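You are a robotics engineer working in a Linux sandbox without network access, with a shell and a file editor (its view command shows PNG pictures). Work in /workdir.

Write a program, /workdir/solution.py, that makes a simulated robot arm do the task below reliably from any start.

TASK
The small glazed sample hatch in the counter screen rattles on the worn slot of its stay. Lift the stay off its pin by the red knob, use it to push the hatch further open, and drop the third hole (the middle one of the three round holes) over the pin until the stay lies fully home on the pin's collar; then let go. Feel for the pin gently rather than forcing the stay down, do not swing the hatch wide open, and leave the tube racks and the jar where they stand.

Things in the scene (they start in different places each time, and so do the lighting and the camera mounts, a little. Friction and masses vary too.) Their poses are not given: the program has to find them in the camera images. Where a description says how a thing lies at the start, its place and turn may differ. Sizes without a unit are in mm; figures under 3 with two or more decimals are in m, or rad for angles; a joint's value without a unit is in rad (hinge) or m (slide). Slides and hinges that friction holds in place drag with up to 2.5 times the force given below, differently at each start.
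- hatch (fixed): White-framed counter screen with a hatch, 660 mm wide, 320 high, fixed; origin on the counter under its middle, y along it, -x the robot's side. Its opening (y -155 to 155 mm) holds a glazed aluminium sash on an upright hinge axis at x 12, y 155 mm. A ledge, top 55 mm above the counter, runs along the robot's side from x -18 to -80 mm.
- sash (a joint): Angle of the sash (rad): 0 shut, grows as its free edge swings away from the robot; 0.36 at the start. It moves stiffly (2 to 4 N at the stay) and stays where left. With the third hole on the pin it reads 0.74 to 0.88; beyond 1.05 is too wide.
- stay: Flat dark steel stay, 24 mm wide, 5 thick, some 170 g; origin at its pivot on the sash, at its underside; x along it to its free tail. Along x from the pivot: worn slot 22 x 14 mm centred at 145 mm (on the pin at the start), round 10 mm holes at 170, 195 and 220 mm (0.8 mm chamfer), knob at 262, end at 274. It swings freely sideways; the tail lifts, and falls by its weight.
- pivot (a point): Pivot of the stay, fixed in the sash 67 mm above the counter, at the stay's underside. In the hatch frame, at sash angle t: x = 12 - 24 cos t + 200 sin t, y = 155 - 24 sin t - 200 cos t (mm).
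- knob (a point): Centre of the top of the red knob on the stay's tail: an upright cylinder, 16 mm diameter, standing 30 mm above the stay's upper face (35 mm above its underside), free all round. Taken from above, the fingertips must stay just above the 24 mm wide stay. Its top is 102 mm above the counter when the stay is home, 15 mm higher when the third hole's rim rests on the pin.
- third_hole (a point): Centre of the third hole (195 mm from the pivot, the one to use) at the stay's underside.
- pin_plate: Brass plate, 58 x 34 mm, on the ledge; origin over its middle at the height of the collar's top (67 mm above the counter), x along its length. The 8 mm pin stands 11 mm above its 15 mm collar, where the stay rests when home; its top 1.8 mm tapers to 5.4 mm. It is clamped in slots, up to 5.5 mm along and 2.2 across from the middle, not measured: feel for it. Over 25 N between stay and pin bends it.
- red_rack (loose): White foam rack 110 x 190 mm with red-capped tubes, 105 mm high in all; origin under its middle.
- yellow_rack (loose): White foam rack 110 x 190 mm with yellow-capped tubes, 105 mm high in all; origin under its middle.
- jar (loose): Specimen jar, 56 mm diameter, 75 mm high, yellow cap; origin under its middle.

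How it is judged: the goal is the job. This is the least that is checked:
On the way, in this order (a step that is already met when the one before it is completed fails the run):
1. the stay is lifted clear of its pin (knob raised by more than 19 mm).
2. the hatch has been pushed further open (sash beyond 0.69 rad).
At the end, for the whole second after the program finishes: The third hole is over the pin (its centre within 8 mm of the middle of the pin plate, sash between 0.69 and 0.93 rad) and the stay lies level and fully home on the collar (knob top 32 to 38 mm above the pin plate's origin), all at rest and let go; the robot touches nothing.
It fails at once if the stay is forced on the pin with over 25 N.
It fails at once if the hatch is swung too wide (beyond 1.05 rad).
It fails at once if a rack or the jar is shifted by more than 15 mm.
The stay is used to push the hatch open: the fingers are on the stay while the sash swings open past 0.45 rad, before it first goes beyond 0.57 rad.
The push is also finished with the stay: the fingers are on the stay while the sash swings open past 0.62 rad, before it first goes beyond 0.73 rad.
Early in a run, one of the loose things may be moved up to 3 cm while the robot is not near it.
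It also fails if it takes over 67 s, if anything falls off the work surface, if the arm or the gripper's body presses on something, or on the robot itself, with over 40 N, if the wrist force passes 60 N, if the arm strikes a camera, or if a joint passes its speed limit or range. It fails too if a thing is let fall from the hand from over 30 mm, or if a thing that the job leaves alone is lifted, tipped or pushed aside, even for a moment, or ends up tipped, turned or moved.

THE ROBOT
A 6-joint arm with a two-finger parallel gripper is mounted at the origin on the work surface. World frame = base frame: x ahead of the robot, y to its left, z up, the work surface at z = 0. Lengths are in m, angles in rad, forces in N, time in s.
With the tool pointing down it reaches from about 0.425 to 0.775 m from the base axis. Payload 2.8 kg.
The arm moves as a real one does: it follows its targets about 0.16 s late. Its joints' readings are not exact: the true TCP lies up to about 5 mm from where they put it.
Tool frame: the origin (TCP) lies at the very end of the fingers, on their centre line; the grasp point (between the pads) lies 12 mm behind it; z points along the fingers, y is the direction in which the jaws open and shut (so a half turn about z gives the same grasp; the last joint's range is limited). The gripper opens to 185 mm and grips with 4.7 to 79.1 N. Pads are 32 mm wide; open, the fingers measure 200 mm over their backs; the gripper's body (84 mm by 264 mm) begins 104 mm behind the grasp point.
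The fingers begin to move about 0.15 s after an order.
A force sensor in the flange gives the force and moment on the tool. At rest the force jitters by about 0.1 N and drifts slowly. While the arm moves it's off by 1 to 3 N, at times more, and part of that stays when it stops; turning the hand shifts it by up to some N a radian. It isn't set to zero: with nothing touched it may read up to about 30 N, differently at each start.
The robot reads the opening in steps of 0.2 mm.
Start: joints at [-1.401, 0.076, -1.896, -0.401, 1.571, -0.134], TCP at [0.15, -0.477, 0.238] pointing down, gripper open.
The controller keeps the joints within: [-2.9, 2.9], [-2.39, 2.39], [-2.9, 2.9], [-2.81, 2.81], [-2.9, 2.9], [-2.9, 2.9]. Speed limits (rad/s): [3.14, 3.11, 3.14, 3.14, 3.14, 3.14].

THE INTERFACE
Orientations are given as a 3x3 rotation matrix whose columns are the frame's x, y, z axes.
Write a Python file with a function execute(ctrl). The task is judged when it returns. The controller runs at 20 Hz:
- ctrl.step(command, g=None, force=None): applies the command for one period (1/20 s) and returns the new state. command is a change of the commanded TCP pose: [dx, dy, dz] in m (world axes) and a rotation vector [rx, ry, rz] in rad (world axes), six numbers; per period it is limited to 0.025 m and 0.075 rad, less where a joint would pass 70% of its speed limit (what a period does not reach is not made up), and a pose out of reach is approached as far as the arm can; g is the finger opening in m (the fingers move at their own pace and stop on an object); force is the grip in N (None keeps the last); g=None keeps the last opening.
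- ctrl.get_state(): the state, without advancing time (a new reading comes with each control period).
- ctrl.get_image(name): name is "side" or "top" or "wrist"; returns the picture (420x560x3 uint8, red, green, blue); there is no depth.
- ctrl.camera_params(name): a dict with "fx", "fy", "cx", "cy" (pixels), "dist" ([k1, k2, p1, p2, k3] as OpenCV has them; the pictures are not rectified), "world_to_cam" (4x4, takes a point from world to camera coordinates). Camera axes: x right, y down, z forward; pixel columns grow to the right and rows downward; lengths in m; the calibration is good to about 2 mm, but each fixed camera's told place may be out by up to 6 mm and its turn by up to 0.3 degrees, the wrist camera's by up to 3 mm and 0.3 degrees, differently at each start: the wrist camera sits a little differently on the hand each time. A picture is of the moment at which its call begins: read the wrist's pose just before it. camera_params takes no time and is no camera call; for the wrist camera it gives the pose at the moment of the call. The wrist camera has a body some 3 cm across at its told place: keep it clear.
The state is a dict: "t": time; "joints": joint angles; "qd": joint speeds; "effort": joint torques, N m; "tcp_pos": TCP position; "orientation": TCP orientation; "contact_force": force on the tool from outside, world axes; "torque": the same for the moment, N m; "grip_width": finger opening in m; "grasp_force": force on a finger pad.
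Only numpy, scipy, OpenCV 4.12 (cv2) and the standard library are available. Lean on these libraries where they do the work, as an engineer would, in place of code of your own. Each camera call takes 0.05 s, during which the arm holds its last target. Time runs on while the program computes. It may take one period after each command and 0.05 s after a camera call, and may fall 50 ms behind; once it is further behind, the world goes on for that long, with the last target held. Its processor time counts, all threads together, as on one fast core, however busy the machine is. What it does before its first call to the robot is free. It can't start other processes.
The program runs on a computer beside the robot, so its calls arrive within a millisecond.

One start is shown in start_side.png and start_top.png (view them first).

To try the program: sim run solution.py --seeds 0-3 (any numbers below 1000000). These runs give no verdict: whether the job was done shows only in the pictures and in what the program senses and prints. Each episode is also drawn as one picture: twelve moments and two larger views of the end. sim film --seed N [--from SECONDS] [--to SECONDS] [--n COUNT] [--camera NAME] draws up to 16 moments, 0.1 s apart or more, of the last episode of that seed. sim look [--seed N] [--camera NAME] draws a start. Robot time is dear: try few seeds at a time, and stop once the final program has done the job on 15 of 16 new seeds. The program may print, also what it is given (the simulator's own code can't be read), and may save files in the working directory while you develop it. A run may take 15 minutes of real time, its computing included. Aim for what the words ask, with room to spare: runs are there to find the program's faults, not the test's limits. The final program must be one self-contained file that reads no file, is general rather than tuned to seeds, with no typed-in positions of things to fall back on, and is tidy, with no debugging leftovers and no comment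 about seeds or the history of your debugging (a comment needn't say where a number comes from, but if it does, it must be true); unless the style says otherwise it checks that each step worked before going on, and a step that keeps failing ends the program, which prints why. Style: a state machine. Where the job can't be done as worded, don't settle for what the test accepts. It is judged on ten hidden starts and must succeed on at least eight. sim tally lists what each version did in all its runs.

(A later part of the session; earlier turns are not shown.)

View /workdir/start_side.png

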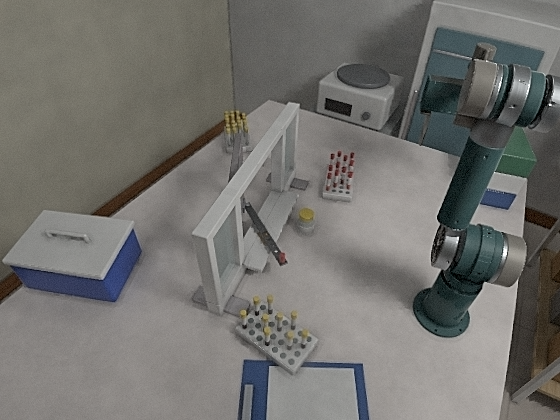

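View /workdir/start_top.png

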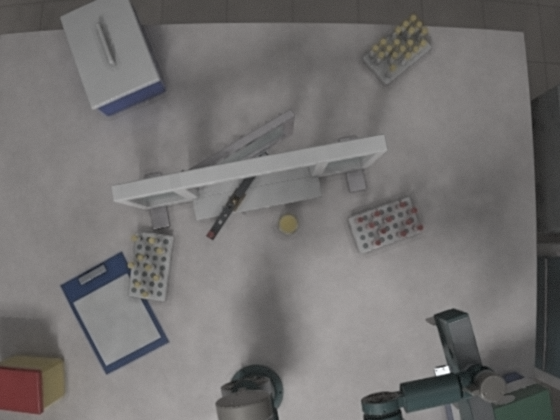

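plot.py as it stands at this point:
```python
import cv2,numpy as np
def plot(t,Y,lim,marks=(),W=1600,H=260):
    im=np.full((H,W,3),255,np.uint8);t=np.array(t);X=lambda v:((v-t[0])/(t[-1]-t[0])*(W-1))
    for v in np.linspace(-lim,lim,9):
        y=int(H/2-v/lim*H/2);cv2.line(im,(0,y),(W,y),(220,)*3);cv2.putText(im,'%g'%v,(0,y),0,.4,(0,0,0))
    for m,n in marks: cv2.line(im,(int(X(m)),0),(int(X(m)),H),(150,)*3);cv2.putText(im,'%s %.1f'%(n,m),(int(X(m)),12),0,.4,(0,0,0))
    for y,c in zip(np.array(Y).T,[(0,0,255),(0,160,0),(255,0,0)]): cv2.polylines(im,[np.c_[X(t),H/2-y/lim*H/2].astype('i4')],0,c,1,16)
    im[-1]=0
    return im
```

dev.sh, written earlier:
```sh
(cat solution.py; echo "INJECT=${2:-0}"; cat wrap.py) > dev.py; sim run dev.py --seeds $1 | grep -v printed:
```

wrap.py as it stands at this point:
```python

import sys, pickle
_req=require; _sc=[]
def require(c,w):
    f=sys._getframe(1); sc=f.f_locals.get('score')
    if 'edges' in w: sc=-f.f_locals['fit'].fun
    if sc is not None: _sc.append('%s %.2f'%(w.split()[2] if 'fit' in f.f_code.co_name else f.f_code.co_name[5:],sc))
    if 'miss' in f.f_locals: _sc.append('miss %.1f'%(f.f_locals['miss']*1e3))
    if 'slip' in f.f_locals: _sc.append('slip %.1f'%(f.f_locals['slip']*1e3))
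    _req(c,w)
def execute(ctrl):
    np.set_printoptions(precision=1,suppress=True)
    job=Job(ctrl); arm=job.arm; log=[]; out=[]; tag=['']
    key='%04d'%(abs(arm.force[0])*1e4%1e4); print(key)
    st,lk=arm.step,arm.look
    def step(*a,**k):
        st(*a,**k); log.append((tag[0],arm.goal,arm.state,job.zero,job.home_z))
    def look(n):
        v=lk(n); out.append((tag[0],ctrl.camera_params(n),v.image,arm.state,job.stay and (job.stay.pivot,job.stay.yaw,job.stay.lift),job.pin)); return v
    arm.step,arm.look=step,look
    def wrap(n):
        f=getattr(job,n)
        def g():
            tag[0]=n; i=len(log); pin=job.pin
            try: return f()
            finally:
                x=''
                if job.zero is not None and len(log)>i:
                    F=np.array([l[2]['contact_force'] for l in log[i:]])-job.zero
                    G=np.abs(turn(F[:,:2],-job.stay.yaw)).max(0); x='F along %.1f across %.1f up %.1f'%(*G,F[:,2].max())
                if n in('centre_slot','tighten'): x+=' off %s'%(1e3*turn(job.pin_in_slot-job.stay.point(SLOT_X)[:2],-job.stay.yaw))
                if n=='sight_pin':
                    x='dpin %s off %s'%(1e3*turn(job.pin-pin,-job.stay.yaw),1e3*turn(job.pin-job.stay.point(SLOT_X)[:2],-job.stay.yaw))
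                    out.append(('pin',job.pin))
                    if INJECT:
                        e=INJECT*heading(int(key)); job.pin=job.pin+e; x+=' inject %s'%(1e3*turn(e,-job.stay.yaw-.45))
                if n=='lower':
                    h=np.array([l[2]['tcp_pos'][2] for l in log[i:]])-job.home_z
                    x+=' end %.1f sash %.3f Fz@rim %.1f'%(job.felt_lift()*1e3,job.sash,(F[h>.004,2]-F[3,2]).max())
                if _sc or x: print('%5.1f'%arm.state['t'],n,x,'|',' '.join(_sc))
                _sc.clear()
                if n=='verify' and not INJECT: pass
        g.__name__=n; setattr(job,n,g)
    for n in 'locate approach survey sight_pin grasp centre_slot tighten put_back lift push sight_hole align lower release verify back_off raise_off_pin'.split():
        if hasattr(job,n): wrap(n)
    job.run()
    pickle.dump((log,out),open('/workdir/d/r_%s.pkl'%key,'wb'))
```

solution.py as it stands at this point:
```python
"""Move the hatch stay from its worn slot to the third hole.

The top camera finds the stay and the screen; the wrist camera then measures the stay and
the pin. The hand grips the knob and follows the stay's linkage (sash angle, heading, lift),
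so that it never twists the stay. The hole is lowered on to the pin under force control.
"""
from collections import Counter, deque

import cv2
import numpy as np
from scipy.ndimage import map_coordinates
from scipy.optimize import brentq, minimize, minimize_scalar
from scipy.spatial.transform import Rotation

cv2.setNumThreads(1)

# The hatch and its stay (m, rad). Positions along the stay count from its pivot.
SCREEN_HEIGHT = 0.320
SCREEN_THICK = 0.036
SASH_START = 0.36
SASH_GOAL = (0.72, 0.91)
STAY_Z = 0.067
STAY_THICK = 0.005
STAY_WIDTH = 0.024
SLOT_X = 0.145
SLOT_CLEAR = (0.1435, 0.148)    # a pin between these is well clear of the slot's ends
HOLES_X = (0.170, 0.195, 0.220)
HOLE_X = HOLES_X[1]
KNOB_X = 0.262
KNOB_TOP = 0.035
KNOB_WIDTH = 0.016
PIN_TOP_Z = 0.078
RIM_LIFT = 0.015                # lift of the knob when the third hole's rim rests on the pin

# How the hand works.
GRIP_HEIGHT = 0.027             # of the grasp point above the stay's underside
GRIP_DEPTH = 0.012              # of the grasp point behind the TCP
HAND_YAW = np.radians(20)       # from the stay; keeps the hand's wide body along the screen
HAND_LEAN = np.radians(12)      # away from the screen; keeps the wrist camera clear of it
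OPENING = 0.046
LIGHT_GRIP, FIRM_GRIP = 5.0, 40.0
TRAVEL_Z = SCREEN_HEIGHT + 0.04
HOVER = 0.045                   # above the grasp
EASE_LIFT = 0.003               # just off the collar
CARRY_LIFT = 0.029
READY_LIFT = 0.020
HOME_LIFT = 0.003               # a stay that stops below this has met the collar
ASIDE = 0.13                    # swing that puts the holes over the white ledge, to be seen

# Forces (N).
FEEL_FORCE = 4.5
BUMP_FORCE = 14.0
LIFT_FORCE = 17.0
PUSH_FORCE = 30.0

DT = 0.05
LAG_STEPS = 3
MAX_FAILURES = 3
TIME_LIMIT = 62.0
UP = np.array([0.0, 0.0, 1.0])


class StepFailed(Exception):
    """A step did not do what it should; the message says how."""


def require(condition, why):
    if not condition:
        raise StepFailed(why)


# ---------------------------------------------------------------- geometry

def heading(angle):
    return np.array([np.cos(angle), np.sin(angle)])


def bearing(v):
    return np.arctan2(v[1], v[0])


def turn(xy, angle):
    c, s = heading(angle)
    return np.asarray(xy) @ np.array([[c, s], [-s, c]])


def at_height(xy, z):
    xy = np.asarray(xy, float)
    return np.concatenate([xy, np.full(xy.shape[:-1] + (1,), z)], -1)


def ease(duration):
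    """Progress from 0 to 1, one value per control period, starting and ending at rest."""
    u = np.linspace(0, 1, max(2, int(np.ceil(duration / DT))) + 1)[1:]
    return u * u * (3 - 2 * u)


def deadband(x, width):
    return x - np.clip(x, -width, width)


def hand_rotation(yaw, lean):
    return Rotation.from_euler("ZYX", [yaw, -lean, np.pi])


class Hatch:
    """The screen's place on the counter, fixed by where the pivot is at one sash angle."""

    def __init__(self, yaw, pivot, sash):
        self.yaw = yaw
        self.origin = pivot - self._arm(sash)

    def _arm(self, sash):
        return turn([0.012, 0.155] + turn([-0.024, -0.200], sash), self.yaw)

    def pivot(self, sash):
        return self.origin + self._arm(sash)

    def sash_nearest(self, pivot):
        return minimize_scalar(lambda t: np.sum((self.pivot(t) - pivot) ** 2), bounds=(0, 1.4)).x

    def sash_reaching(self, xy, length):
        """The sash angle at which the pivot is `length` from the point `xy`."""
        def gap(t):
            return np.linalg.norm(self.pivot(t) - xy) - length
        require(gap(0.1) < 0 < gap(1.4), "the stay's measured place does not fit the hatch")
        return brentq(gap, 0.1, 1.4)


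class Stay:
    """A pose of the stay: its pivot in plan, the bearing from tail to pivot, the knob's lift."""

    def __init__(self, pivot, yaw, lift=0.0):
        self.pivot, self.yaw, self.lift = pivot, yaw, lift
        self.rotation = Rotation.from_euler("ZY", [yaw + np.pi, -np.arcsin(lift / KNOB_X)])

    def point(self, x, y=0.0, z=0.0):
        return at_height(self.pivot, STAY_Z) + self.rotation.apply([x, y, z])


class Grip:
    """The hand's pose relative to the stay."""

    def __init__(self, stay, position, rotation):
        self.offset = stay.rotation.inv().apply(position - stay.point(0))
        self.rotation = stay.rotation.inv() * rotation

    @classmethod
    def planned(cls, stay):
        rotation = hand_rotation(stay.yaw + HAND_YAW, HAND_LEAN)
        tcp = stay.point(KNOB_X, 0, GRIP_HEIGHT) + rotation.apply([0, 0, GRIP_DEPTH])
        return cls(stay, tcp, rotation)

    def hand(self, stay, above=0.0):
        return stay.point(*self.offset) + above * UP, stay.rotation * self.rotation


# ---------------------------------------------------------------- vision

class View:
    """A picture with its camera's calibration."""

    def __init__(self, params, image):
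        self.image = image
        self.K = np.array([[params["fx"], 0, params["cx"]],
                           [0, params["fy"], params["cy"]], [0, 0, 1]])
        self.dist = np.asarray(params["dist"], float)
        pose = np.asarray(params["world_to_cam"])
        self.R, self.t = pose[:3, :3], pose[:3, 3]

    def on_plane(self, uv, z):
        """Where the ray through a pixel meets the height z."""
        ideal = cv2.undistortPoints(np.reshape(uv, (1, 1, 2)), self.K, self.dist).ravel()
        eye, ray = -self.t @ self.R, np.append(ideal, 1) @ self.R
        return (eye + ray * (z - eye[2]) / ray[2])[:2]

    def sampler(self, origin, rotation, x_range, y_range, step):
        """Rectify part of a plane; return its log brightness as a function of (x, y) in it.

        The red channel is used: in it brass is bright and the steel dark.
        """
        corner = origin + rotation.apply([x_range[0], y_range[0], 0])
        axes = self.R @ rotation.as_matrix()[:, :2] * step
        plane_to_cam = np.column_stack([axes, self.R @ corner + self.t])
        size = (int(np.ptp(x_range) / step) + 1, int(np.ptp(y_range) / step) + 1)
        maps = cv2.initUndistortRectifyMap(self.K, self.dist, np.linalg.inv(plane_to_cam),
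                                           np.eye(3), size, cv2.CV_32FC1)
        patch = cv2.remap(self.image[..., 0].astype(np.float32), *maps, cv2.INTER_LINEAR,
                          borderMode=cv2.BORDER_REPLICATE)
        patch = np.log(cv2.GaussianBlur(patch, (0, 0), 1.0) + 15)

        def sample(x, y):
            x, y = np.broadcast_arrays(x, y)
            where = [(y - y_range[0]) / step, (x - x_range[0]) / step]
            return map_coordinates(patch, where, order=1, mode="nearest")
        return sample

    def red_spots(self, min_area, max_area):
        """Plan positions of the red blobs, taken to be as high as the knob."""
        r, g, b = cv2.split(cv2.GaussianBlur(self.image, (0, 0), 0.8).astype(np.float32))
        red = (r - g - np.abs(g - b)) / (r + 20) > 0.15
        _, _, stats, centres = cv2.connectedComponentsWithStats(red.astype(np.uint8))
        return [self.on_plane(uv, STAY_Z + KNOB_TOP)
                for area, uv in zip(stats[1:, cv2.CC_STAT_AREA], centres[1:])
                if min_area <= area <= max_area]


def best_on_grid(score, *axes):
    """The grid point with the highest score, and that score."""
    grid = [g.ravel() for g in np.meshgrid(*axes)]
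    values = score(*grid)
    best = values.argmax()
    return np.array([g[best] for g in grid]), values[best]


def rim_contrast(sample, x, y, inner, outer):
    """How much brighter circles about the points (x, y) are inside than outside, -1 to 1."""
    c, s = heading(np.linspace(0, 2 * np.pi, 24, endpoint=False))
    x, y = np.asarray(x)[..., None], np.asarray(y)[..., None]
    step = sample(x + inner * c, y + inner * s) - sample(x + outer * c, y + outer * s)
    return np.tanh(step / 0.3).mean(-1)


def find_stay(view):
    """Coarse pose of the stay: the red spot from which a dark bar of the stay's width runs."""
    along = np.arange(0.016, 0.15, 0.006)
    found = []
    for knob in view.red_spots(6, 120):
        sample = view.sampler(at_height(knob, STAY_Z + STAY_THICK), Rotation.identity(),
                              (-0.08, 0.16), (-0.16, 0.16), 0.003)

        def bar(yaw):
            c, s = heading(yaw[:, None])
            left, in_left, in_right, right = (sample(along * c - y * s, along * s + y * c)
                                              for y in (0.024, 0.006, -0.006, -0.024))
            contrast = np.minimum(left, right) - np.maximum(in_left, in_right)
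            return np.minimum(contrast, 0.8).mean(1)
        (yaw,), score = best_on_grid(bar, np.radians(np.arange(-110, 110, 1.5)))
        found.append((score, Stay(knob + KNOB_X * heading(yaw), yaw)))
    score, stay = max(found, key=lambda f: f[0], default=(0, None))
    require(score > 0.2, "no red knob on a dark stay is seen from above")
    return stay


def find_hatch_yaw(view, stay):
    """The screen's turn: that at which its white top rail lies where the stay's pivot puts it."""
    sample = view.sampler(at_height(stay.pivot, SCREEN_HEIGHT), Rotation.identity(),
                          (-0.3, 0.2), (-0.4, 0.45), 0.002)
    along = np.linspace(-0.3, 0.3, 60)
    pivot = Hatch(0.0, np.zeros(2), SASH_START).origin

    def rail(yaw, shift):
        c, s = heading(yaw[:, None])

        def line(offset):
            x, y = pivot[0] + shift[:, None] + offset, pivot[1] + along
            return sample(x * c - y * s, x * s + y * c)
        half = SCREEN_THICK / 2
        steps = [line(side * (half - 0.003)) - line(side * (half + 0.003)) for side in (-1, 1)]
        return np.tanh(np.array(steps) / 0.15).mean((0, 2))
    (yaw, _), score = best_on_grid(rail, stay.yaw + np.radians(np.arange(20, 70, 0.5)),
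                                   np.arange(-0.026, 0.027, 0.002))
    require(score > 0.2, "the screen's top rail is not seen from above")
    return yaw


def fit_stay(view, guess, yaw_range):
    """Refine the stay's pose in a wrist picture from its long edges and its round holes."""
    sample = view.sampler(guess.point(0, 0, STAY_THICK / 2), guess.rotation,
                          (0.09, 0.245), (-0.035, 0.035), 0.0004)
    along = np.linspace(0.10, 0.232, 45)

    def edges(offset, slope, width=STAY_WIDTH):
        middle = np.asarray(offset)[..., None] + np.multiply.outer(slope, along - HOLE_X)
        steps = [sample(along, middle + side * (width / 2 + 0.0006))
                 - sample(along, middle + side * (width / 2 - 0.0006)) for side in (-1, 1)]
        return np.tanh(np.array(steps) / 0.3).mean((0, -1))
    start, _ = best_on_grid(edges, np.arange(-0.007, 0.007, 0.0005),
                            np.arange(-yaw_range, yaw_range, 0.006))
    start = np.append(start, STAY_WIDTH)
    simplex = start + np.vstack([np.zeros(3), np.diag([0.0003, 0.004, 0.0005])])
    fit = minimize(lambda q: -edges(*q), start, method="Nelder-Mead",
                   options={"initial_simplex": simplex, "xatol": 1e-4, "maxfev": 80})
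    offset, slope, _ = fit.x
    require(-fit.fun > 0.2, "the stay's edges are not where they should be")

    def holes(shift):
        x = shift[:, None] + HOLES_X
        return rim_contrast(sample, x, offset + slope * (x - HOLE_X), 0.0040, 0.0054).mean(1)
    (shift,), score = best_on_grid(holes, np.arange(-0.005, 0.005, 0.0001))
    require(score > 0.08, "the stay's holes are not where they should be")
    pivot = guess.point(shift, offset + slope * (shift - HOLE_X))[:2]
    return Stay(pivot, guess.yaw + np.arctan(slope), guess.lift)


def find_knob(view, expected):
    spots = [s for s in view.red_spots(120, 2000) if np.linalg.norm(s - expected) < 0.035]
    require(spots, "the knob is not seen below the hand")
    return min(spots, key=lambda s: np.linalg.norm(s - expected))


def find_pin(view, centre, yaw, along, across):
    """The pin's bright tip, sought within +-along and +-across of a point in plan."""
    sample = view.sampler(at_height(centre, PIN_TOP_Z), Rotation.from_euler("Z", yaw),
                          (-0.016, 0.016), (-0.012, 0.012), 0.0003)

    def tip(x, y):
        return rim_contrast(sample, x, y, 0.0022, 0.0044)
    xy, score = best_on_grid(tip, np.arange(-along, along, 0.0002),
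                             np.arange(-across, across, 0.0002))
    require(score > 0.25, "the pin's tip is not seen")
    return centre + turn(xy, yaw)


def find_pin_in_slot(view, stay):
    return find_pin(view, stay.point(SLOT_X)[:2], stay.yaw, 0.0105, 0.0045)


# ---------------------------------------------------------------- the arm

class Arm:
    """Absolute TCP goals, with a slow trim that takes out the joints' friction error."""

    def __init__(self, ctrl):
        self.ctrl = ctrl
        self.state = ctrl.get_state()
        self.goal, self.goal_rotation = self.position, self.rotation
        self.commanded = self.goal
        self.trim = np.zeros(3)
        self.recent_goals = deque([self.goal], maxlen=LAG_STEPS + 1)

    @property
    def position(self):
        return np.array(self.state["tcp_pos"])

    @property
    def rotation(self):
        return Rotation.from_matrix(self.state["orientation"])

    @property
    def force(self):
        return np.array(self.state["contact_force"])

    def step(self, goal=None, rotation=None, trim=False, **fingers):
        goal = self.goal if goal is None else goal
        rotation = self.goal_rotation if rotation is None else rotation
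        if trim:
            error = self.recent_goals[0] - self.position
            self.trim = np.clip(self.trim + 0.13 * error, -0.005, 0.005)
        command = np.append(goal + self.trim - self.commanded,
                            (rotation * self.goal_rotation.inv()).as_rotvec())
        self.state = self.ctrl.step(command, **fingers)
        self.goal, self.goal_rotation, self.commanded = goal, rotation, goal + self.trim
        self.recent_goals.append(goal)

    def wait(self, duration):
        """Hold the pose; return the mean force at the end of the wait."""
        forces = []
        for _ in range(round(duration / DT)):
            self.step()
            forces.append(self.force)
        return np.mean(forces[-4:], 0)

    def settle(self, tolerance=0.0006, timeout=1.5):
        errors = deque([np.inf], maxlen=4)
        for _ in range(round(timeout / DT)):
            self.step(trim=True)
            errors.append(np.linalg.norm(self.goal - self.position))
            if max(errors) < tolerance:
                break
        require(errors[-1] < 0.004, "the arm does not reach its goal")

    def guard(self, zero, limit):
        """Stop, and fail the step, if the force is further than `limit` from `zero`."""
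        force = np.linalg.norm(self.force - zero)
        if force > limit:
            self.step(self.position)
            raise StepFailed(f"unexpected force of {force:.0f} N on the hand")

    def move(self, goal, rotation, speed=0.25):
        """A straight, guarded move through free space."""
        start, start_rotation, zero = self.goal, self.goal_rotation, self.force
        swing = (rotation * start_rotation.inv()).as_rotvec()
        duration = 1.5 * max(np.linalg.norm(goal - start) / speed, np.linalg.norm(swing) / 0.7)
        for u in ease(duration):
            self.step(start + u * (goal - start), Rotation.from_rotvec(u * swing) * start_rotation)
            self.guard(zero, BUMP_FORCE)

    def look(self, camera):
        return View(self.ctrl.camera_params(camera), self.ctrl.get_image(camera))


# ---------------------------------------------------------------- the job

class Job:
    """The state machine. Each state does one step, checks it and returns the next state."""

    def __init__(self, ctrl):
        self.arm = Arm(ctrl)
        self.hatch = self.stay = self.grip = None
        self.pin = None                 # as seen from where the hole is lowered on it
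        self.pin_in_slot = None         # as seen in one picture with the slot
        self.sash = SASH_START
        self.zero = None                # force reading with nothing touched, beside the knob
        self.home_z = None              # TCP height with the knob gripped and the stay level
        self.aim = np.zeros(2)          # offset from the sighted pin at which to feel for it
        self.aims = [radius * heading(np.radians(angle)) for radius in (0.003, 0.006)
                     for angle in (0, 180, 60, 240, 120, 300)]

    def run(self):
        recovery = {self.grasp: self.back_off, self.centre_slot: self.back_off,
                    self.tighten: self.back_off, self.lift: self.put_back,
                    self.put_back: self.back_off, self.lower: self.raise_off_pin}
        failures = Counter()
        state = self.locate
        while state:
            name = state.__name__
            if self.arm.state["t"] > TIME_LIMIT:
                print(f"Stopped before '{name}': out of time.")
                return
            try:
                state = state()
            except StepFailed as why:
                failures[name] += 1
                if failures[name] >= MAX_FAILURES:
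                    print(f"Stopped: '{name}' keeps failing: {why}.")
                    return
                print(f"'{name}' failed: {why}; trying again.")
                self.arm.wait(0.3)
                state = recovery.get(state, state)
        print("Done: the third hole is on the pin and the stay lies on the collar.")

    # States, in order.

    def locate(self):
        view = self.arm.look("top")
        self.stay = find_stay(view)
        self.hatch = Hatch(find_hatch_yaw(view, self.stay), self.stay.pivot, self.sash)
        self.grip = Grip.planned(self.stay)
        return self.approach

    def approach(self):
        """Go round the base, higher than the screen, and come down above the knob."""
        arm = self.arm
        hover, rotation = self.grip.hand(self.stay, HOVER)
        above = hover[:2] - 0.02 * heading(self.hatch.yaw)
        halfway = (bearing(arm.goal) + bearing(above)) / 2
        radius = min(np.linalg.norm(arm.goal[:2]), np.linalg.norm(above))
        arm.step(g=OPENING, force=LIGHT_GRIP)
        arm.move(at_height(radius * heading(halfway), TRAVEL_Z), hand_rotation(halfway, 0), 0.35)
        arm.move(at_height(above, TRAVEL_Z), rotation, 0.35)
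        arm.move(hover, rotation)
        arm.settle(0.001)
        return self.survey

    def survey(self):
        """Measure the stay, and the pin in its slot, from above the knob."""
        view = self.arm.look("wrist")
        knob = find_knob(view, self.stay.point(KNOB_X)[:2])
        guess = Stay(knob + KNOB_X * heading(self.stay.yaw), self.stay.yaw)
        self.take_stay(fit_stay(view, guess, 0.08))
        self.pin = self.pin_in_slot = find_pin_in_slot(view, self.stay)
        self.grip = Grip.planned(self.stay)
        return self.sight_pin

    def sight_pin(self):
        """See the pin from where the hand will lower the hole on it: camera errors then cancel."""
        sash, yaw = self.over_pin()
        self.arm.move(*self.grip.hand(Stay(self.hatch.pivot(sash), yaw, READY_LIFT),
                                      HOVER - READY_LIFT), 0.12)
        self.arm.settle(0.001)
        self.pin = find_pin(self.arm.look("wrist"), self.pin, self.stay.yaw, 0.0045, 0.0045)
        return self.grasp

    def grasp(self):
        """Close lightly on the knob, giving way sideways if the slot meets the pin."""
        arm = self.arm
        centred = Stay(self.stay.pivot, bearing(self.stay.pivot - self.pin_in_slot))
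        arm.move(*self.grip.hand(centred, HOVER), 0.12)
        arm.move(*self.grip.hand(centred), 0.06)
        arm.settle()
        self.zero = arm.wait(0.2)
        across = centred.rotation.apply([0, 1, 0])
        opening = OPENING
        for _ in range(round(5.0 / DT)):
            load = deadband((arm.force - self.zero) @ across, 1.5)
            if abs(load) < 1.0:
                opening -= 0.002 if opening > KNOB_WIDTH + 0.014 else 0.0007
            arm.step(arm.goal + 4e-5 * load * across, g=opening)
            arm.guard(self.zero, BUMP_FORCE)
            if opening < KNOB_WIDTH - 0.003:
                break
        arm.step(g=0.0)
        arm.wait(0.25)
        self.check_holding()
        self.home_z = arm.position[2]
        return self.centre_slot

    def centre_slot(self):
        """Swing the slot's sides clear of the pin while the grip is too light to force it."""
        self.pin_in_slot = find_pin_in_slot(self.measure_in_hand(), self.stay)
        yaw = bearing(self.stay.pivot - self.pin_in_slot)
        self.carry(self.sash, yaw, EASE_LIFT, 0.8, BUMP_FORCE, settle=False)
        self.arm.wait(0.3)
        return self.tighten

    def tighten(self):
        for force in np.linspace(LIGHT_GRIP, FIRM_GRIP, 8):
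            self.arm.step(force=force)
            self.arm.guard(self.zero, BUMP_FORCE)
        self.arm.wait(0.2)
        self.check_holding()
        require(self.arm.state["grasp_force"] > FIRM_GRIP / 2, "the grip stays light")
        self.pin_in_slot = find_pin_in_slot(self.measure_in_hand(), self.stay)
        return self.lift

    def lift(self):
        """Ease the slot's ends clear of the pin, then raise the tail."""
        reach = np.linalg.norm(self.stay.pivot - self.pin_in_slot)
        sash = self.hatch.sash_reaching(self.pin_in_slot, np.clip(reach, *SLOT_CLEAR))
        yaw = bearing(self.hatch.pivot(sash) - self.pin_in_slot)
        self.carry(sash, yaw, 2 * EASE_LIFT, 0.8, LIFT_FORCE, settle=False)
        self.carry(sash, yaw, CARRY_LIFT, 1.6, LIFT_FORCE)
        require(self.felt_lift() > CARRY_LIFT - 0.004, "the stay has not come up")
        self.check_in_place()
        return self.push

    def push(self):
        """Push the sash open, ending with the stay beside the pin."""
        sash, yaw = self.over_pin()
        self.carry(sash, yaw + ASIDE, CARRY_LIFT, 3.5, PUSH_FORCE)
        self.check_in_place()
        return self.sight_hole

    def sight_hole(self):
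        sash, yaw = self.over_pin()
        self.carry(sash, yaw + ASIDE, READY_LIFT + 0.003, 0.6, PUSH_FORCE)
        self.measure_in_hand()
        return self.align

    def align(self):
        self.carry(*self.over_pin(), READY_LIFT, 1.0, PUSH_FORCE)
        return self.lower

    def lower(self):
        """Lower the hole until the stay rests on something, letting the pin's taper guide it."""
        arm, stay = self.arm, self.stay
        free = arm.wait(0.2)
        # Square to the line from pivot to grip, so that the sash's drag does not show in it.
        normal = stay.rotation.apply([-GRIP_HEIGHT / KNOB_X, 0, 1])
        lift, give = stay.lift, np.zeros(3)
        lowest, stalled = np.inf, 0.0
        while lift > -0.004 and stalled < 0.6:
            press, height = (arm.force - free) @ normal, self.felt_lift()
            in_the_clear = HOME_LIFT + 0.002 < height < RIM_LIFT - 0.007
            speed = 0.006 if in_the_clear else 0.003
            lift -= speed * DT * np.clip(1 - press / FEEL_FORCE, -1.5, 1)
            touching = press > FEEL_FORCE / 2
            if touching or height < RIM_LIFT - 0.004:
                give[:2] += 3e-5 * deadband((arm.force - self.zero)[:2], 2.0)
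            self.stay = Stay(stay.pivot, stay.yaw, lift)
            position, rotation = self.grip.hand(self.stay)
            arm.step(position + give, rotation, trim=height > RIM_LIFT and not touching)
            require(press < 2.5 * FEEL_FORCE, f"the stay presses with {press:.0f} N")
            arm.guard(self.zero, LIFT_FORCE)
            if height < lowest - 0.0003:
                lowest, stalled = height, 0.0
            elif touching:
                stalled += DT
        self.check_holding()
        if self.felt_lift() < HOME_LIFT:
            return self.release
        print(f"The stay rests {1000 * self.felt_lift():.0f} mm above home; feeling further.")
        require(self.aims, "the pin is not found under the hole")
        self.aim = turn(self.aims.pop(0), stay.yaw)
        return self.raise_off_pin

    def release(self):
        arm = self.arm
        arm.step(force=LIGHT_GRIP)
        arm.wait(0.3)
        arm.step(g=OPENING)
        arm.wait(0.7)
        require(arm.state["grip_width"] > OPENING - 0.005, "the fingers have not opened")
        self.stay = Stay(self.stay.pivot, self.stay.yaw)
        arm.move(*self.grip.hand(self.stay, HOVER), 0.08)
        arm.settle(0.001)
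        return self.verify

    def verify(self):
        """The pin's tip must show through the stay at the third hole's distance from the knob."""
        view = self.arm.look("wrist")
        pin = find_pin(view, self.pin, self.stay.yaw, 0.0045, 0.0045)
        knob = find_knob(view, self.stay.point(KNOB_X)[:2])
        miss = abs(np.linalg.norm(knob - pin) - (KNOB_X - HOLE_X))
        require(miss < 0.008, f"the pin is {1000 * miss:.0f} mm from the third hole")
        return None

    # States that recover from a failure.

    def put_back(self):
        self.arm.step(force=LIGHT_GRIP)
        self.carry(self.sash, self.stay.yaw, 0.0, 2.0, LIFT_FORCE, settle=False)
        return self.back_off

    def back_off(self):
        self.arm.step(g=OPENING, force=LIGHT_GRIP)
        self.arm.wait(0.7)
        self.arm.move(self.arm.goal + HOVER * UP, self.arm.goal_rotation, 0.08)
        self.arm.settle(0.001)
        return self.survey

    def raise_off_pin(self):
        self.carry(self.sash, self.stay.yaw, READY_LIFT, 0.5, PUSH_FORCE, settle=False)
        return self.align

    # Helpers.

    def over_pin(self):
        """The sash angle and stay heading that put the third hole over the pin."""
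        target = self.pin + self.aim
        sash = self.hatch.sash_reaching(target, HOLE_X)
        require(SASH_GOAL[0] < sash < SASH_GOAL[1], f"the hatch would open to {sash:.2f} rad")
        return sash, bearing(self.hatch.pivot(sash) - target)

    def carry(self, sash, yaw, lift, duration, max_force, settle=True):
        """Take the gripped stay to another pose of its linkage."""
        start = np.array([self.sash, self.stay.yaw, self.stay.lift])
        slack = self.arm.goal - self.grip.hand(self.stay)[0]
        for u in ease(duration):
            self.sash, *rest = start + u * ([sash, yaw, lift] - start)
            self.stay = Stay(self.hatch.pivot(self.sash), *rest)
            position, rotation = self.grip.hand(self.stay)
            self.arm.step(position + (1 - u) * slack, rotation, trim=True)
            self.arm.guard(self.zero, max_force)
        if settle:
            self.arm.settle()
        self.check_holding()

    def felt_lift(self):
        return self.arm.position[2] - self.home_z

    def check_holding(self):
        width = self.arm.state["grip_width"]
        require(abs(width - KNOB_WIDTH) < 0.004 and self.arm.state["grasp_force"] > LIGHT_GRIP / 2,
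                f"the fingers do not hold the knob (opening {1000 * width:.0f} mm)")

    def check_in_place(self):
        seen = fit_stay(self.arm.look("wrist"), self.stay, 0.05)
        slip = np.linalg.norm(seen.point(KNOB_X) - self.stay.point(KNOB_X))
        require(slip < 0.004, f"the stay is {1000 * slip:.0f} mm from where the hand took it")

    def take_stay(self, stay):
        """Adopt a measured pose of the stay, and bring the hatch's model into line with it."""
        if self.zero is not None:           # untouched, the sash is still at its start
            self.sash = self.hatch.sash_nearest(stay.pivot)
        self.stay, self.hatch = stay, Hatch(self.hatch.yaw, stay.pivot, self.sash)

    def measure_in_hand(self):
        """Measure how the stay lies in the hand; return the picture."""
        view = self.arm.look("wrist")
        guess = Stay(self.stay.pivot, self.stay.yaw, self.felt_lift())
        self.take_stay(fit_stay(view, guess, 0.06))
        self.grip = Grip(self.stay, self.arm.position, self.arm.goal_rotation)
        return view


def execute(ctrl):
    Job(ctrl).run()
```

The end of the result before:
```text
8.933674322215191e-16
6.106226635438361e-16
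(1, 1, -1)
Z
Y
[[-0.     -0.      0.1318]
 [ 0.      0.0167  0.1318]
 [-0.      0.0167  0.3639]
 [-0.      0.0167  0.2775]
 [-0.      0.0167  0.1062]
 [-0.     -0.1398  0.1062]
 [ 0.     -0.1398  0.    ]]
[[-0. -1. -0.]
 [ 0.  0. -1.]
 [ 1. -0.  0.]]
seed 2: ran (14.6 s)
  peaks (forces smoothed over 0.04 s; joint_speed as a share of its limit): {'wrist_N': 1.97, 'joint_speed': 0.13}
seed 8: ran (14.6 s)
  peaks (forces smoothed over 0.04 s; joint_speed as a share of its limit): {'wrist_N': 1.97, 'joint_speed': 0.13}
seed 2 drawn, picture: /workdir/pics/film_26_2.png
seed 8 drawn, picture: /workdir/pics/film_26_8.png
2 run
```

```bash
cd /workdir; cat > kin2.py <<'E'
import numpy as np,pickle,glob,cv2
from plot import plot
from scipy.spatial.transform import Rotation as Ro
AX=np.array([[0,0,1],[0,1,0],[0,-1,0],[0,1,0],[0,0,1],[0,-1,0.]])
LK=np.array([[0,.0668,.2636],[0,0,.3639],[0,0,.2775],[0,0,.2124],[0,-.2796,0],[0,0,0]])
def jac(q):
    R=Ro.identity();p=np.zeros(3);a=[];o=[]
    for i in range(6):
        a.append(R.apply(AX[i]));o.append(p);R=R*Ro.from_rotvec(AX[i]*q[i]);p=p+R.apply(LK[i])
    a=np.array(a);return np.vstack([np.cross(a,p-np.array(o)).T,a.T])
if __name__=='__main__':
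  Z=[]
  for f in glob.glob('d/j_*'):
    log=pickle.load(open(f,'rb'))[24:];t=[l[2]['t'] for l in log]
    q=np.array([l[2]['joints'] for l in log])
    qc=np.array([l[2]['joints']+np.linalg.solve(jac(l[2]['joints']),np.r_[l[0]-l[2]['tcp_pos'],Ro.from_matrix(l[1]@l[2]['orientation'].T).as_rotvec()]) for l in log])
    m=qc[30]
    A=plot(t,1e3*(q-m)[:,1:4],40,H=300);B=plot(t,1e3*(qc-m)[:,1:4],40,H=300)
    Z+=[np.minimum(A,(255-(255-B)*.35).astype('u1')),plot(t[3:],1e3*(qc[:-3]-q[3:])[:,1:4],12,H=250)]
  cv2.imwrite('f.png',np.vstack(Z))
E
python3 kin2.py
```

View /workdir/f.png

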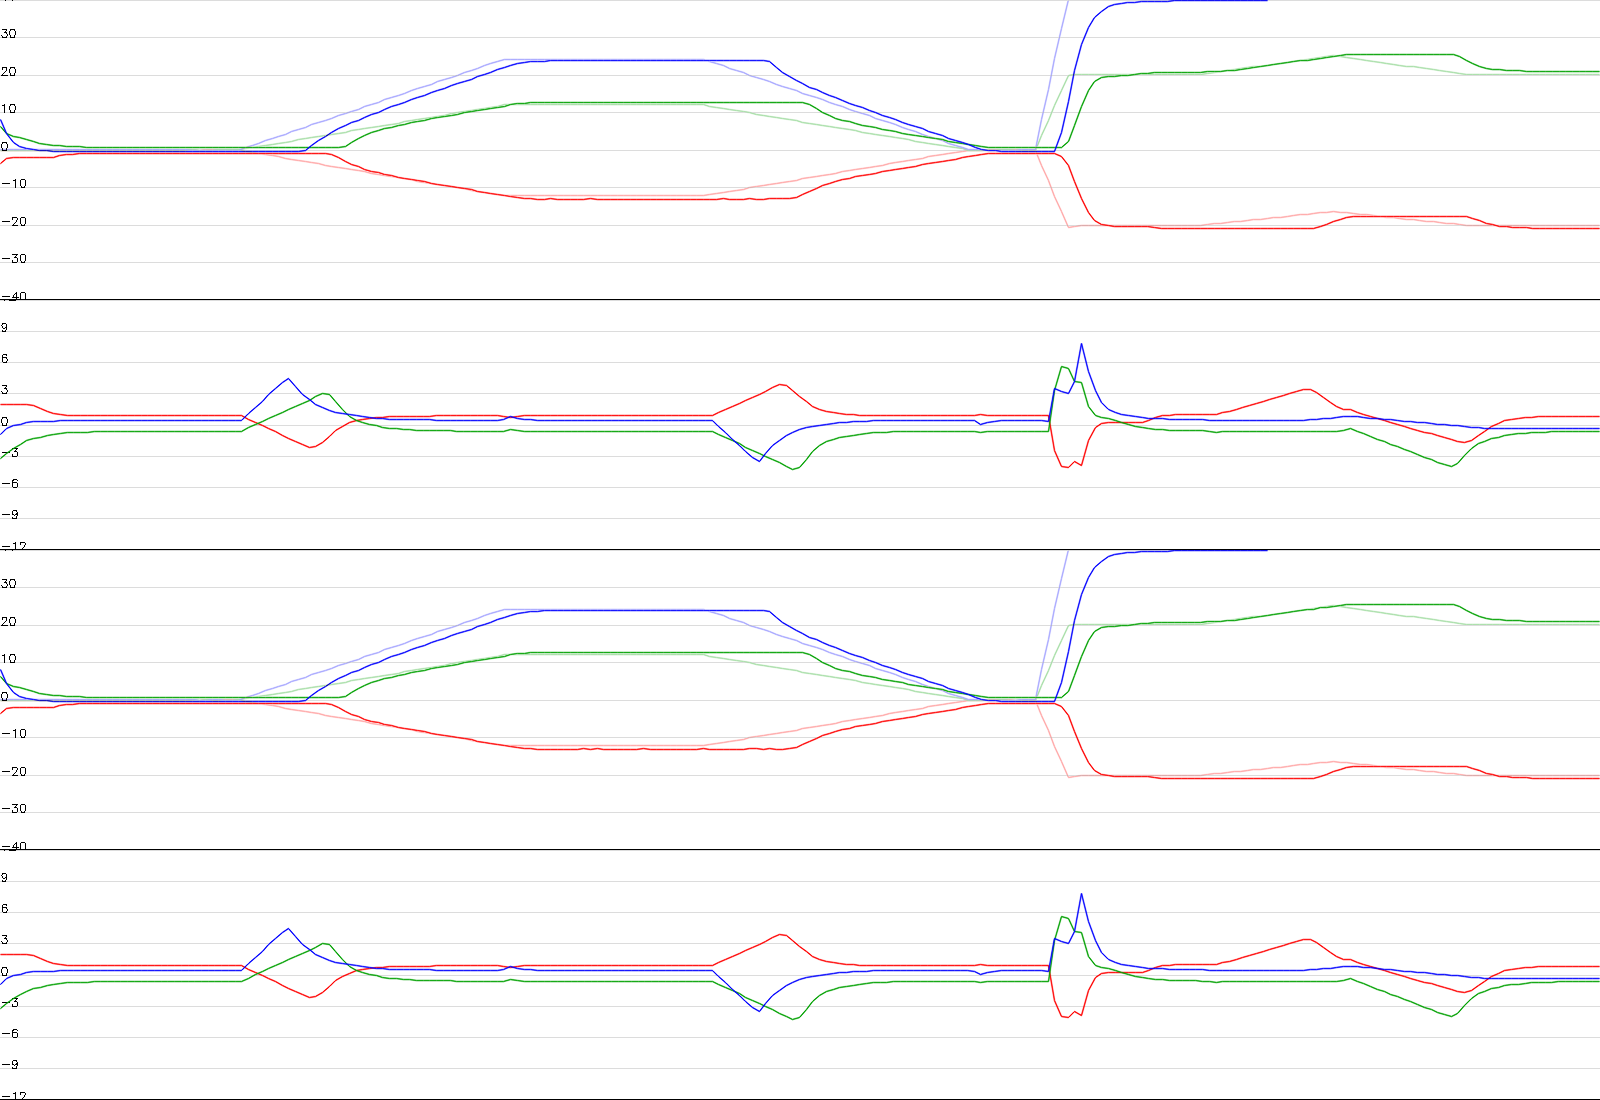

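```bash
cd /workdir; python3 - <<'E'
s=open('solution.py').read()
def rep(a,b,n=1):
    global s
    assert s.count(a)==n,(a,s.count(a))
    s=s.replace(a,b)
def between(a,b,new):
    global s
    i=s.index(a);j=s.index(b,i);s=s[:i]+new+s[j:]
between('The top camera finds','import cv2','''The top camera finds the stay and the screen; the wrist camera then measures the stay and the
pin. The hand grips the knob and follows the stay's linkage (sash angle, heading, lift), then
lowers the hole slowly until it feels the stay rest. If that is on the pin and not on the
collar, it lifts again and moves the way the pin's taper pushed.

A joint of this arm that reverses stands still for a few mrad, so the last millimetres to the
pin are always covered in the same direction.
"""
from collections import Counter

''')
between("class Grip:","# ---------------------------------------------------------------- vision",'''class Grip:
    """The hand's pose relative to the knob. It turns with the stay but does not pitch with it."""

    def __init__(self, stay, position, rotation):
        unturn = Rotation.from_euler("Z", -stay.yaw)
        self.offset = unturn.apply(position - stay.point(KNOB_X, 0, GRIP_HEIGHT))
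        self.rotation = unturn * rotation

    @classmethod
    def planned(cls, stay):
        rotation = hand_rotation(stay.yaw + HAND_YAW, HAND_LEAN)
        tcp = stay.point(KNOB_X, 0, GRIP_HEIGHT) + rotation.apply([0, 0, GRIP_DEPTH])
        return cls(stay, tcp, rotation)

    def hand(self, stay, above=0.0):
        yaw = Rotation.from_euler("Z", stay.yaw)
        position = stay.point(KNOB_X, 0, GRIP_HEIGHT) + yaw.apply(self.offset) + above * UP
        return position, yaw * self.rotation


''')
between("class Arm:","    def guard(self",'''class Arm:
    """Turns absolute TCP goals into the controller's increments."""

    def __init__(self, ctrl):
        self.ctrl = ctrl
        self.state = ctrl.get_state()
        self.goal = self.position
        self.goal_rotation = Rotation.from_matrix(self.state["orientation"])

    @property
    def position(self):
        return np.array(self.state["tcp_pos"])

    @property
    def force(self):
        return np.array(self.state["contact_force"])

    def step(self, goal=None, rotation=None, **fingers):
        goal = self.goal if goal is None else goal
        rotation = self.goal_rotation if rotation is None else rotation
        command = np.append(goal - self.goal, (rotation * self.goal_rotation.inv()).as_rotvec())
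        self.state = self.ctrl.step(command, **fingers)
        self.goal, self.goal_rotation = goal, rotation

    def wait(self, duration):
        """Hold the pose; return the mean force at the end of the wait."""
        forces = []
        for _ in range(round(duration / DT)):
            self.step()
            forces.append(self.force)
        return np.mean(forces[-4:], 0)

    def settle(self, duration=0.4):
        self.wait(duration)
        require(np.linalg.norm(self.goal - self.position) < 0.005, "the arm is not at its goal")

''')
rep("arm.settle(0.001)","arm.settle(0.6)",4)
rep("        arm.settle()\n        self.zero","        arm.settle(0.5)\n        self.zero")
rep("""        self.arm.move(*self.grip.hand(Stay(self.hatch.pivot(sash), yaw, READY_LIFT),
                                      HOVER - READY_LIFT), 0.12)""","""        self.arm.move(*self.grip.hand(Stay(self.hatch.pivot(sash), yaw), HOVER), 0.12)""")
rep("""        self.carry(self.sash, yaw, EASE_LIFT, 0.8, BUMP_FORCE, settle=False)
        self.arm.wait(0.3)
""","""        self.carry(self.sash, yaw, EASE_LIFT, 0.7, BUMP_FORCE)
""")
between("    def push(self):","    def release(self)",'''    def push(self):
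        """Push the sash open, ending with the stay beside the pin."""
        sash, yaw = self.over_pin()
        self.carry(sash, yaw + ASIDE, CARRY_LIFT, 3.2, PUSH_FORCE)
        self.check_in_place()
        return self.sight_hole

    def sight_hole(self):
        self.measure_in_hand()
        require(abs(self.sash - self.over_pin()[0]) < 0.1, "the hatch has not opened as planned")
        return self.align

    def align(self):
        """Swing in to just short of the pin, start down, and take out the arm's steady error."""
        sash, yaw = self.over_pin()
        duration = 0.4 + 4 * abs(self.stay.yaw - yaw)
        self.carry(sash, yaw + SHORT, CARRY_LIFT, duration, PUSH_FORCE, settle=False)
        self.carry(sash, yaw + SHORT, (CARRY_LIFT + READY_LIFT) / 2, 0.35, PUSH_FORCE)
        self.sag = self.arm.goal - self.arm.position
        self.carry(sash, yaw, READY_LIFT, 0.45, PUSH_FORCE)
        error = np.linalg.norm((self.grip.hand(self.stay)[0] - self.arm.position)[:2])
        require(error < 0.0012, f"the hand is {1000 * error:.1f} mm off its place over the pin")
        return self.lower

    def lower(self):
        """Lower the stay, ever slower as it presses, until it rests on the collar or the pin."""
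        arm, stay = self.arm, self.stay
        free = untouched = arm.wait(0.15)
        # Square to the line from pivot to grip, so that the sash's drag does not show in it.
        normal = stay.rotation.apply([-GRIP_HEIGHT / KNOB_X, 0, 1])
        lift, lowest, stalled = stay.lift, np.inf, 0.0
        while lift > -0.005 and stalled < 0.5:
            press, height = (arm.force - free) @ normal, self.felt_lift()
            speed = 0.007 if HOME_LIFT + 0.002 < height < RIM_LIFT - 0.007 else 0.0028
            lift -= speed * DT * np.clip(1 - press / FEEL_FORCE, 0, 1)
            self.follow(Stay(stay.pivot, stay.yaw, lift))
            arm.guard(self.zero, LIFT_FORCE)
            if height > RIM_LIFT:
                untouched = arm.force
            if height < lowest - 0.0003:
                lowest, stalled = height, 0.0
            elif press > 0.6 * FEEL_FORCE:
                stalled += DT
        self.check_holding()
        if self.felt_lift() < HOME_LIFT:
            return self.release
        print(f"The stay rests on the pin, {1000 * self.felt_lift():.0f} mm up; feeling further.")
        self.sideways = (arm.force - untouched)[:2]
        return self.choose_aim

    def choose_aim(self):
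        """Go the way the pin's taper pushed; if it met the flat, try the next place round it."""
        push = np.linalg.norm(self.sideways)
        if push > 2.0 and self.felt_lift() < RIM_LIFT - 0.001:
            self.aim = self.aim + 0.0018 * self.sideways / push
        else:
            require(self.ring, "the pin is not found under the hole")
            self.aim = 0.004 * heading(self.stay.yaw + self.ring.pop(0))
        return self.raise_off_pin

''')
between("    def raise_off_pin","    # Helpers",'''    def raise_off_pin(self):
        self.carry(self.sash, self.stay.yaw, CARRY_LIFT, 0.6, PUSH_FORCE, settle=False)
        require(self.arm.state["t"] < LAST_TRY, "there is no time to feel for the pin again")
        sash, yaw = self.over_pin()
        self.carry(sash, yaw + 5 * SHORT, CARRY_LIFT, 0.4, PUSH_FORCE, settle=False)
        return self.align

''')
between("    def carry(self","    def felt_lift",'''    def follow(self, stay, slack=0.0):
        self.stay = stay
        position, rotation = self.grip.hand(stay)
        self.arm.step(position + self.sag + slack, rotation)

    def carry(self, sash, yaw, lift, duration, max_force, settle=True):
        """Take the gripped stay to another pose of its linkage."""
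        start = np.array([self.sash, self.stay.yaw, self.stay.lift])
        slack = self.arm.goal - self.grip.hand(self.stay)[0] - self.sag
        for u in ease(duration):
            self.sash, *rest = start + u * ([sash, yaw, lift] - start)
            self.follow(Stay(self.hatch.pivot(self.sash), *rest), (1 - u) * slack)
            self.arm.guard(self.zero, max_force)
        if settle:
            self.arm.settle(0.35)
        self.check_holding()

''')
between("        self.aims =","    def run","""        self.sideways = None            # how the pin pushed the stay when it last rested on it
        self.ring = list(np.radians([0, 120, 240, 60, 180, 300]))

""")
rep("        self.aim = np.zeros(2)","        self.sag = np.zeros(3)          # how far the arm stays short of its goal\n        self.aim = np.zeros(2)")
rep("""            if self.arm.state["t"] > TIME_LIMIT:
                print(f"Stopped before '{name}': out of time.")
                return
""","")
rep("self.put_back: self.back_off, self.lower: self.raise_off_pin}","self.put_back: self.back_off, self.align: self.raise_off_pin,\n                    self.lower: self.raise_off_pin}")
rep("TIME_LIMIT = 62.0","LAST_TRY = 53.0                 # s; a later try at the pin could not be finished in time")
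rep("LAG_STEPS = 3\n","")
rep("READY_LIFT = 0.020","READY_LIFT = 0.018")
rep("FEEL_FORCE = 4.5","FEEL_FORCE = 5.0")
rep("\n\n# Forces","\nSHORT = 0.006                   # swing kept for last, so that no joint has to reverse\n\n# Forces")
open('solution.py','w').write(s)
w=open('wrap.py').read()
w=w.replace("if n=='lower':","if n=='align': x+=' sag %s err %s'%(job.sag*1e3,1e3*turn((arm.position-job.grip.hand(job.stay)[0])[:2],-job.stay.yaw))\n                if n=='lower' and job.felt_lift()>.003: x+=' side %s aim %s'%(turn(job.sideways,-job.stay.yaw) if job.sideways is not None else 0,1e3*turn(job.aim,-job.stay.yaw))\n                if n=='lower':")
open('wrap.py','w').write(w)
E
sh dev.sh 6,8 0.0022; sh dev.sh 9,10 0.004
```

```text
seed 6: ran (34.1 s)
  peaks (forces smoothed over 0.04 s; joint_speed as a share of its limit): {'wrist_N': 12.28, 'joint_speed': 0.32}
    9356
      0.0 locate  | stay 0.45 hatch_yaw 0.69
      5.0 survey  | edges 0.58 holes 0.33 pin 0.96
      6.7 sight_pin dpin [-0.5 -0.5] off [-1.6  0.6] inject [1.7 1.4] | pin 0.90
     11.6 grasp F along 1.2 across 2.1 up 1.1 | 
     12.7 centre_slot F along 4.4 across 1.7 up 6.0 off [0.9 0. ] | edges 0.54 holes 0.41 pin 0.98
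     13.2 tighten F along 2.6 across 0.7 up -1.0 off [ 0.1 -0.3] | edges 0.58 holes 0.39 pin 0.97
     16.1 lift F along 6.3 across 1.3 up -1.2 | edges 0.86 holes 0.79 slip 0.8
     19.6 push F along 6.3 across 4.3 up -1.0 | edges 0.87 holes 0.74 slip 1.5
     19.6 sight_hole  | edges 0.87 holes 0.75
     22.2 align F along 7.1 across 1.6 up 0.3 sag [-1.3  0.7 -1.8] err [-0.5 -0.8] | 
     30.1 lower F along 5.9 across 8.9 up 8.4 end -0.2 sash 0.810 Fz@rim 3.6 | 
     32.8 release F along 1.8 across 8.7 up 6.0 | 
     32.8 verify  | pin 0.98 miss 0.0
    Done: the third hole is on the pin and the stay lies on the collar.
seed 8: ran (52.45 s)
  peaks (forces smoothed over 0.04 s; joint_speed as a share of its limit): {'wrist_N': 14.75, 'joint_speed': 0.36}
    3453
      0.0 locate  | stay 0.60 hatch_yaw 0.63
      5.1 survey  | edges 0.63 holes 0.48 pin 0.97
      6.7 sight_pin dpin [-0.7 -0.7] off [0.8 0.4] inject [-1.8 -1.2] | pin 0.88
     11.6 grasp F along 1.5 across 1.7 up 1.0 | 
     12.7 centre_slot F along 6.1 across 1.0 up 2.2 off [1.3 0. ] | edges 0.64 holes 0.56 pin 0.96
     13.3 tighten F along 5.3 across 0.4 up -0.9 off [1.5 0.3] | edges 0.64 holes 0.64 pin 0.95
     16.1 lift F along 6.4 across 1.1 up -1.4 | edges 0.88 holes 0.94 slip 1.4
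     19.7 push F along 5.5 across 4.8 up -1.1 | edges 0.89 holes 0.97 slip 1.7
     19.7 sight_hole  | edges 0.89 holes 0.97
     22.3 align F along 6.8 across 1.4 up 0.0 sag [-1.2  0.6 -1.7] err [-0.  -0.7] | 
    The stay rests on the pin, 14 mm up; feeling further.
     25.1 lower F along 6.9 across 1.9 up 5.1 side [0.7 1.4] aim [0. 0.] end 14.1 sash 0.807 Fz@rim 5.4 | 
     26.1 raise_off_pin F along 17.5 across 2.0 up 5.6 | 
     28.1 align F along 6.8 across 2.0 up -0.2 sag [-2.6  0.7 -3.2] err [-1.  -0.8] | 
    'align' failed: the hand is 1.3 mm off its place over the pin; trying again.
     29.4 raise_off_pin F along 7.9 across 1.0 up -0.2 | 
     31.5 align F along 7.0 across 1.2 up -0.5 sag [-2.   0.7 -2.5] err [-0.5 -0.3] | 
    The stay rests on the pin, 12 mm up; feeling further.
     34.5 lower F along 6.7 across 3.0 up 5.0 side [0.  3.3] aim [ 4.  -0.1] end 12.5 sash 0.844 Fz@rim 5.6 | 
     35.5 raise_off_pin F along 12.5 across 5.2 up 4.9 | 
     37.5 align F along 6.4 across 1.7 up -0.2 sag [-3.   0.3 -3.9] err [-1.4 -0.9] | 
    'align' failed: the hand is 1.7 mm off its place over the pin; trying again.
     38.8 raise_off_pin F along 7.8 across 0.5 up -0.6 | 
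     40.9 align F along 6.4 across 1.8 up -0.2 sag [-3.1  0.5 -3.5] err [-0.4 -0.5] | 
     48.5 lower F along 7.2 across 1.6 up 7.9 end -0.2 sash 0.844 Fz@rim 2.5 | 
     51.1 release F along 5.8 across 1.6 up 5.7 | 
     51.1 verify  | pin 1.00 miss 0.1
    Done: the third hole is on the pin and the stay lies on the collar.
seed 6 drawn, picture: /workdir/pics/film_28_6.png
seed 8 drawn, picture: /workdir/pics/film_28_8.png
2 run
seed 9: ran (45.7 s)
  peaks (forces smoothed over 0.04 s; joint_speed as a share of its limit): {'wrist_N': 13.74, 'joint_speed': 0.3}
    0105
      0.0 locate  | stay 0.61 hatch_yaw 0.79
      5.2 survey  | edges 0.60 holes 0.43 pin 0.89
      6.8 sight_pin dpin [-0.3  0.5] off [-2.8 -1.6] inject [-0.2 -4. ] | pin 0.81
     11.7 grasp F along 1.2 across 0.8 up 0.6 | 
     12.8 centre_slot F along 5.7 across 1.8 up 4.6 off [-2.5  0. ] | edges 0.72 holes 0.52 pin 0.96
     13.3 tighten F along 3.2 across 1.4 up -1.7 off [-1.9 -0.3] | edges 0.71 holes 0.46 pin 0.95
     16.1 lift F along 5.8 across 1.2 up -1.9 | edges 0.87 holes 0.71 slip 1.2
     19.8 push F along 6.3 across 4.2 up -1.8 | edges 0.83 holes 0.88 slip 2.0
     19.8 sight_hole  | edges 0.83 holes 0.91
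     22.4 align F along 6.6 across 1.1 up -0.6 sag [-1.5  0.6 -2.1] err [-0.4 -0.9] | 
    The stay rests on the pin, 15 mm up; feeling further.
     24.6 lower F along 4.8 across 2.1 up 7.0 side [-1.7 -1.5] aim [0. 0.] end 14.8 sash 0.772 Fz@rim 7.9 | 
     25.6 raise_off_pin F along 7.3 across 2.3 up 6.9 | 
     27.6 align F along 7.1 across 1.9 up -1.3 sag [-1.7  0.7 -2.4] err [-0.3 -0.4] | 
    The stay rests on the pin, 14 mm up; feeling further.
     29.8 lower F along 5.2 across 0.8 up 7.2 side [-3.4 -0.5] aim [ 4.  -0.1] end 14.4 sash 0.808 Fz@rim 8.7 | 
     30.8 raise_off_pin F along 7.8 across 1.6 up 7.2 | 
     32.8 align F along 5.8 across 1.6 up 0.5 sag [ 0.1  0.4 -0.6] err [-0.6  0. ] | 
     41.7 lower F along 11.6 across 3.3 up 7.4 end -0.1 sash 0.753 Fz@rim 4.1 | 
     44.4 release F along 6.0 across 1.0 up 4.0 | 
     44.4 verify  | pin 0.95 miss 0.5
    Done: the third hole is on the pin and the stay lies on the collar.
seed 10: ran (57.45 s)
  peaks (forces smoothed over 0.04 s; joint_speed as a share of its limit): {'wrist_N': 16.81, 'joint_speed': 0.31}
    6759
      0.0 locate  | stay 0.54 hatch_yaw 0.67
      5.0 survey  | edges 0.52 holes 0.30 pin 0.93
      6.5 sight_pin dpin [-1.1 -1.1] off [-3.  -3.2] inject [ 1.2 -3.8] | pin 0.91
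     11.3 grasp F along 1.6 across 1.4 up 0.7 | 
     12.4 centre_slot F along 4.4 across 1.7 up 3.5 off [-0.9  0. ] | edges 0.61 holes 0.40 pin 0.96
     13.1 tighten F along 2.5 across 0.4 up -1.6 off [-1.5  0.1] | edges 0.60 holes 0.30 pin 0.98
     15.8 lift F along 6.8 across 1.7 up -1.7 | edges 0.86 holes 0.82 slip 0.4
     19.4 push F along 6.9 across 5.8 up -1.5 | edges 0.95 holes 0.92 slip 2.2
     19.4 sight_hole  | edges 0.95 holes 0.93
     22.0 align F along 8.5 across 1.8 up -1.4 sag [-2.3  1.9 -3.6] err [ 0.3 -0.6] | 
    The stay rests on the pin, 14 mm up; feeling further.
     24.3 lower F along 6.7 across 1.1 up 5.1 side [-0. -1.] aim [0. 0.] end 14.5 sash 0.785 Fz@rim 7.4 | 
     25.3 raise_off_pin F along 10.5 across 1.6 up 5.0 | 
     27.4 align F along 7.0 across 1.4 up 0.5 sag [-2.4  1.5 -3.6] err [0.3 0.1] | 
    The stay rests on the pin, 14 mm up; feeling further.
     30.1 lower F along 8.2 across 1.0 up 5.7 side [-1.8 -0.4] aim [ 4.  -0.1] end 14.3 sash 0.821 Fz@rim 5.2 | 
     31.1 raise_off_pin F along 8.3 across 2.3 up 5.9 | 
     33.2 align F along 7.6 across 1.5 up -0.5 sag [-1.2  1.2 -2.1] err [-1.   0.1] | 
    The stay rests on the pin, 14 mm up; feeling further.
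     35.6 lower F along 6.3 across 1.0 up 5.7 side [-0.2 -0.2] aim [-2.2  3.3] end 13.7 sash 0.766 Fz@rim 6.4 | 
     36.6 raise_off_pin F along 18.9 across 2.2 up 5.6 | 
     38.6 align F along 6.7 across 1.7 up -0.9 sag [-2.1  0.6 -3.1] err [ 0.3 -0.8] | 
    The stay rests on the pin, 15 mm up; feeling further.
     41.1 lower F along 6.2 across 1.2 up 5.6 side [ 0.1 -0.5] aim [-2.1 -3.4] end 14.8 sash 0.767 Fz@rim 7.5 | 
     42.1 raise_off_pin F along 11.0 across 1.6 up 5.4 | 
     44.1 align F along 7.6 across 1.3 up 0.3 sag [-2.3  1.3 -3.7] err [ 0.5 -0. ] | 
    'align' failed: the arm is not at its goal; trying again.
     45.5 raise_off_pin F along 7.5 across 1.2 up 0.3 | 
     47.5 align F along 6.8 across 1.2 up 1.1 sag [-0.1  0.6 -1. ] err [-1.8 -0.1] | 
    'align' failed: the hand is 1.8 mm off its place over the pin; trying again.
     48.8 raise_off_pin F along 6.0 across 1.0 up 1.0 | 
     50.9 align F along 8.1 across 1.6 up -0.1 sag [-1.2  0.4 -2.1] err [ 0.7 -0.6] | 
    The stay rests on the pin, 14 mm up; feeling further.
     53.8 lower F along 7.1 across 1.4 up 6.7 side [-0.7  0.6] aim [2.  3.5] end 14.1 sash 0.803 Fz@rim 8.6 | 
     54.4 raise_off_pin F along 10.9 across 1.8 up 6.6 | 
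    'raise_off_pin' failed: there is no time to feel for the pin again; trying again.
     55.2 raise_off_pin F along 7.2 across 0.8 up -3.4 | 
    'raise_off_pin' failed: there is no time to feel for the pin again; trying again.
     56.1 raise_off_pin F along 7.3 across 0.8 up -3.4 | 
    Stopped: 'raise_off_pin' keeps failing: there is no time to feel for the pin again.
seed 9 drawn, picture: /workdir/pics/film_30_9.png
seed 10 drawn, picture: /workdir/pics/film_30_10.png
2 run
```

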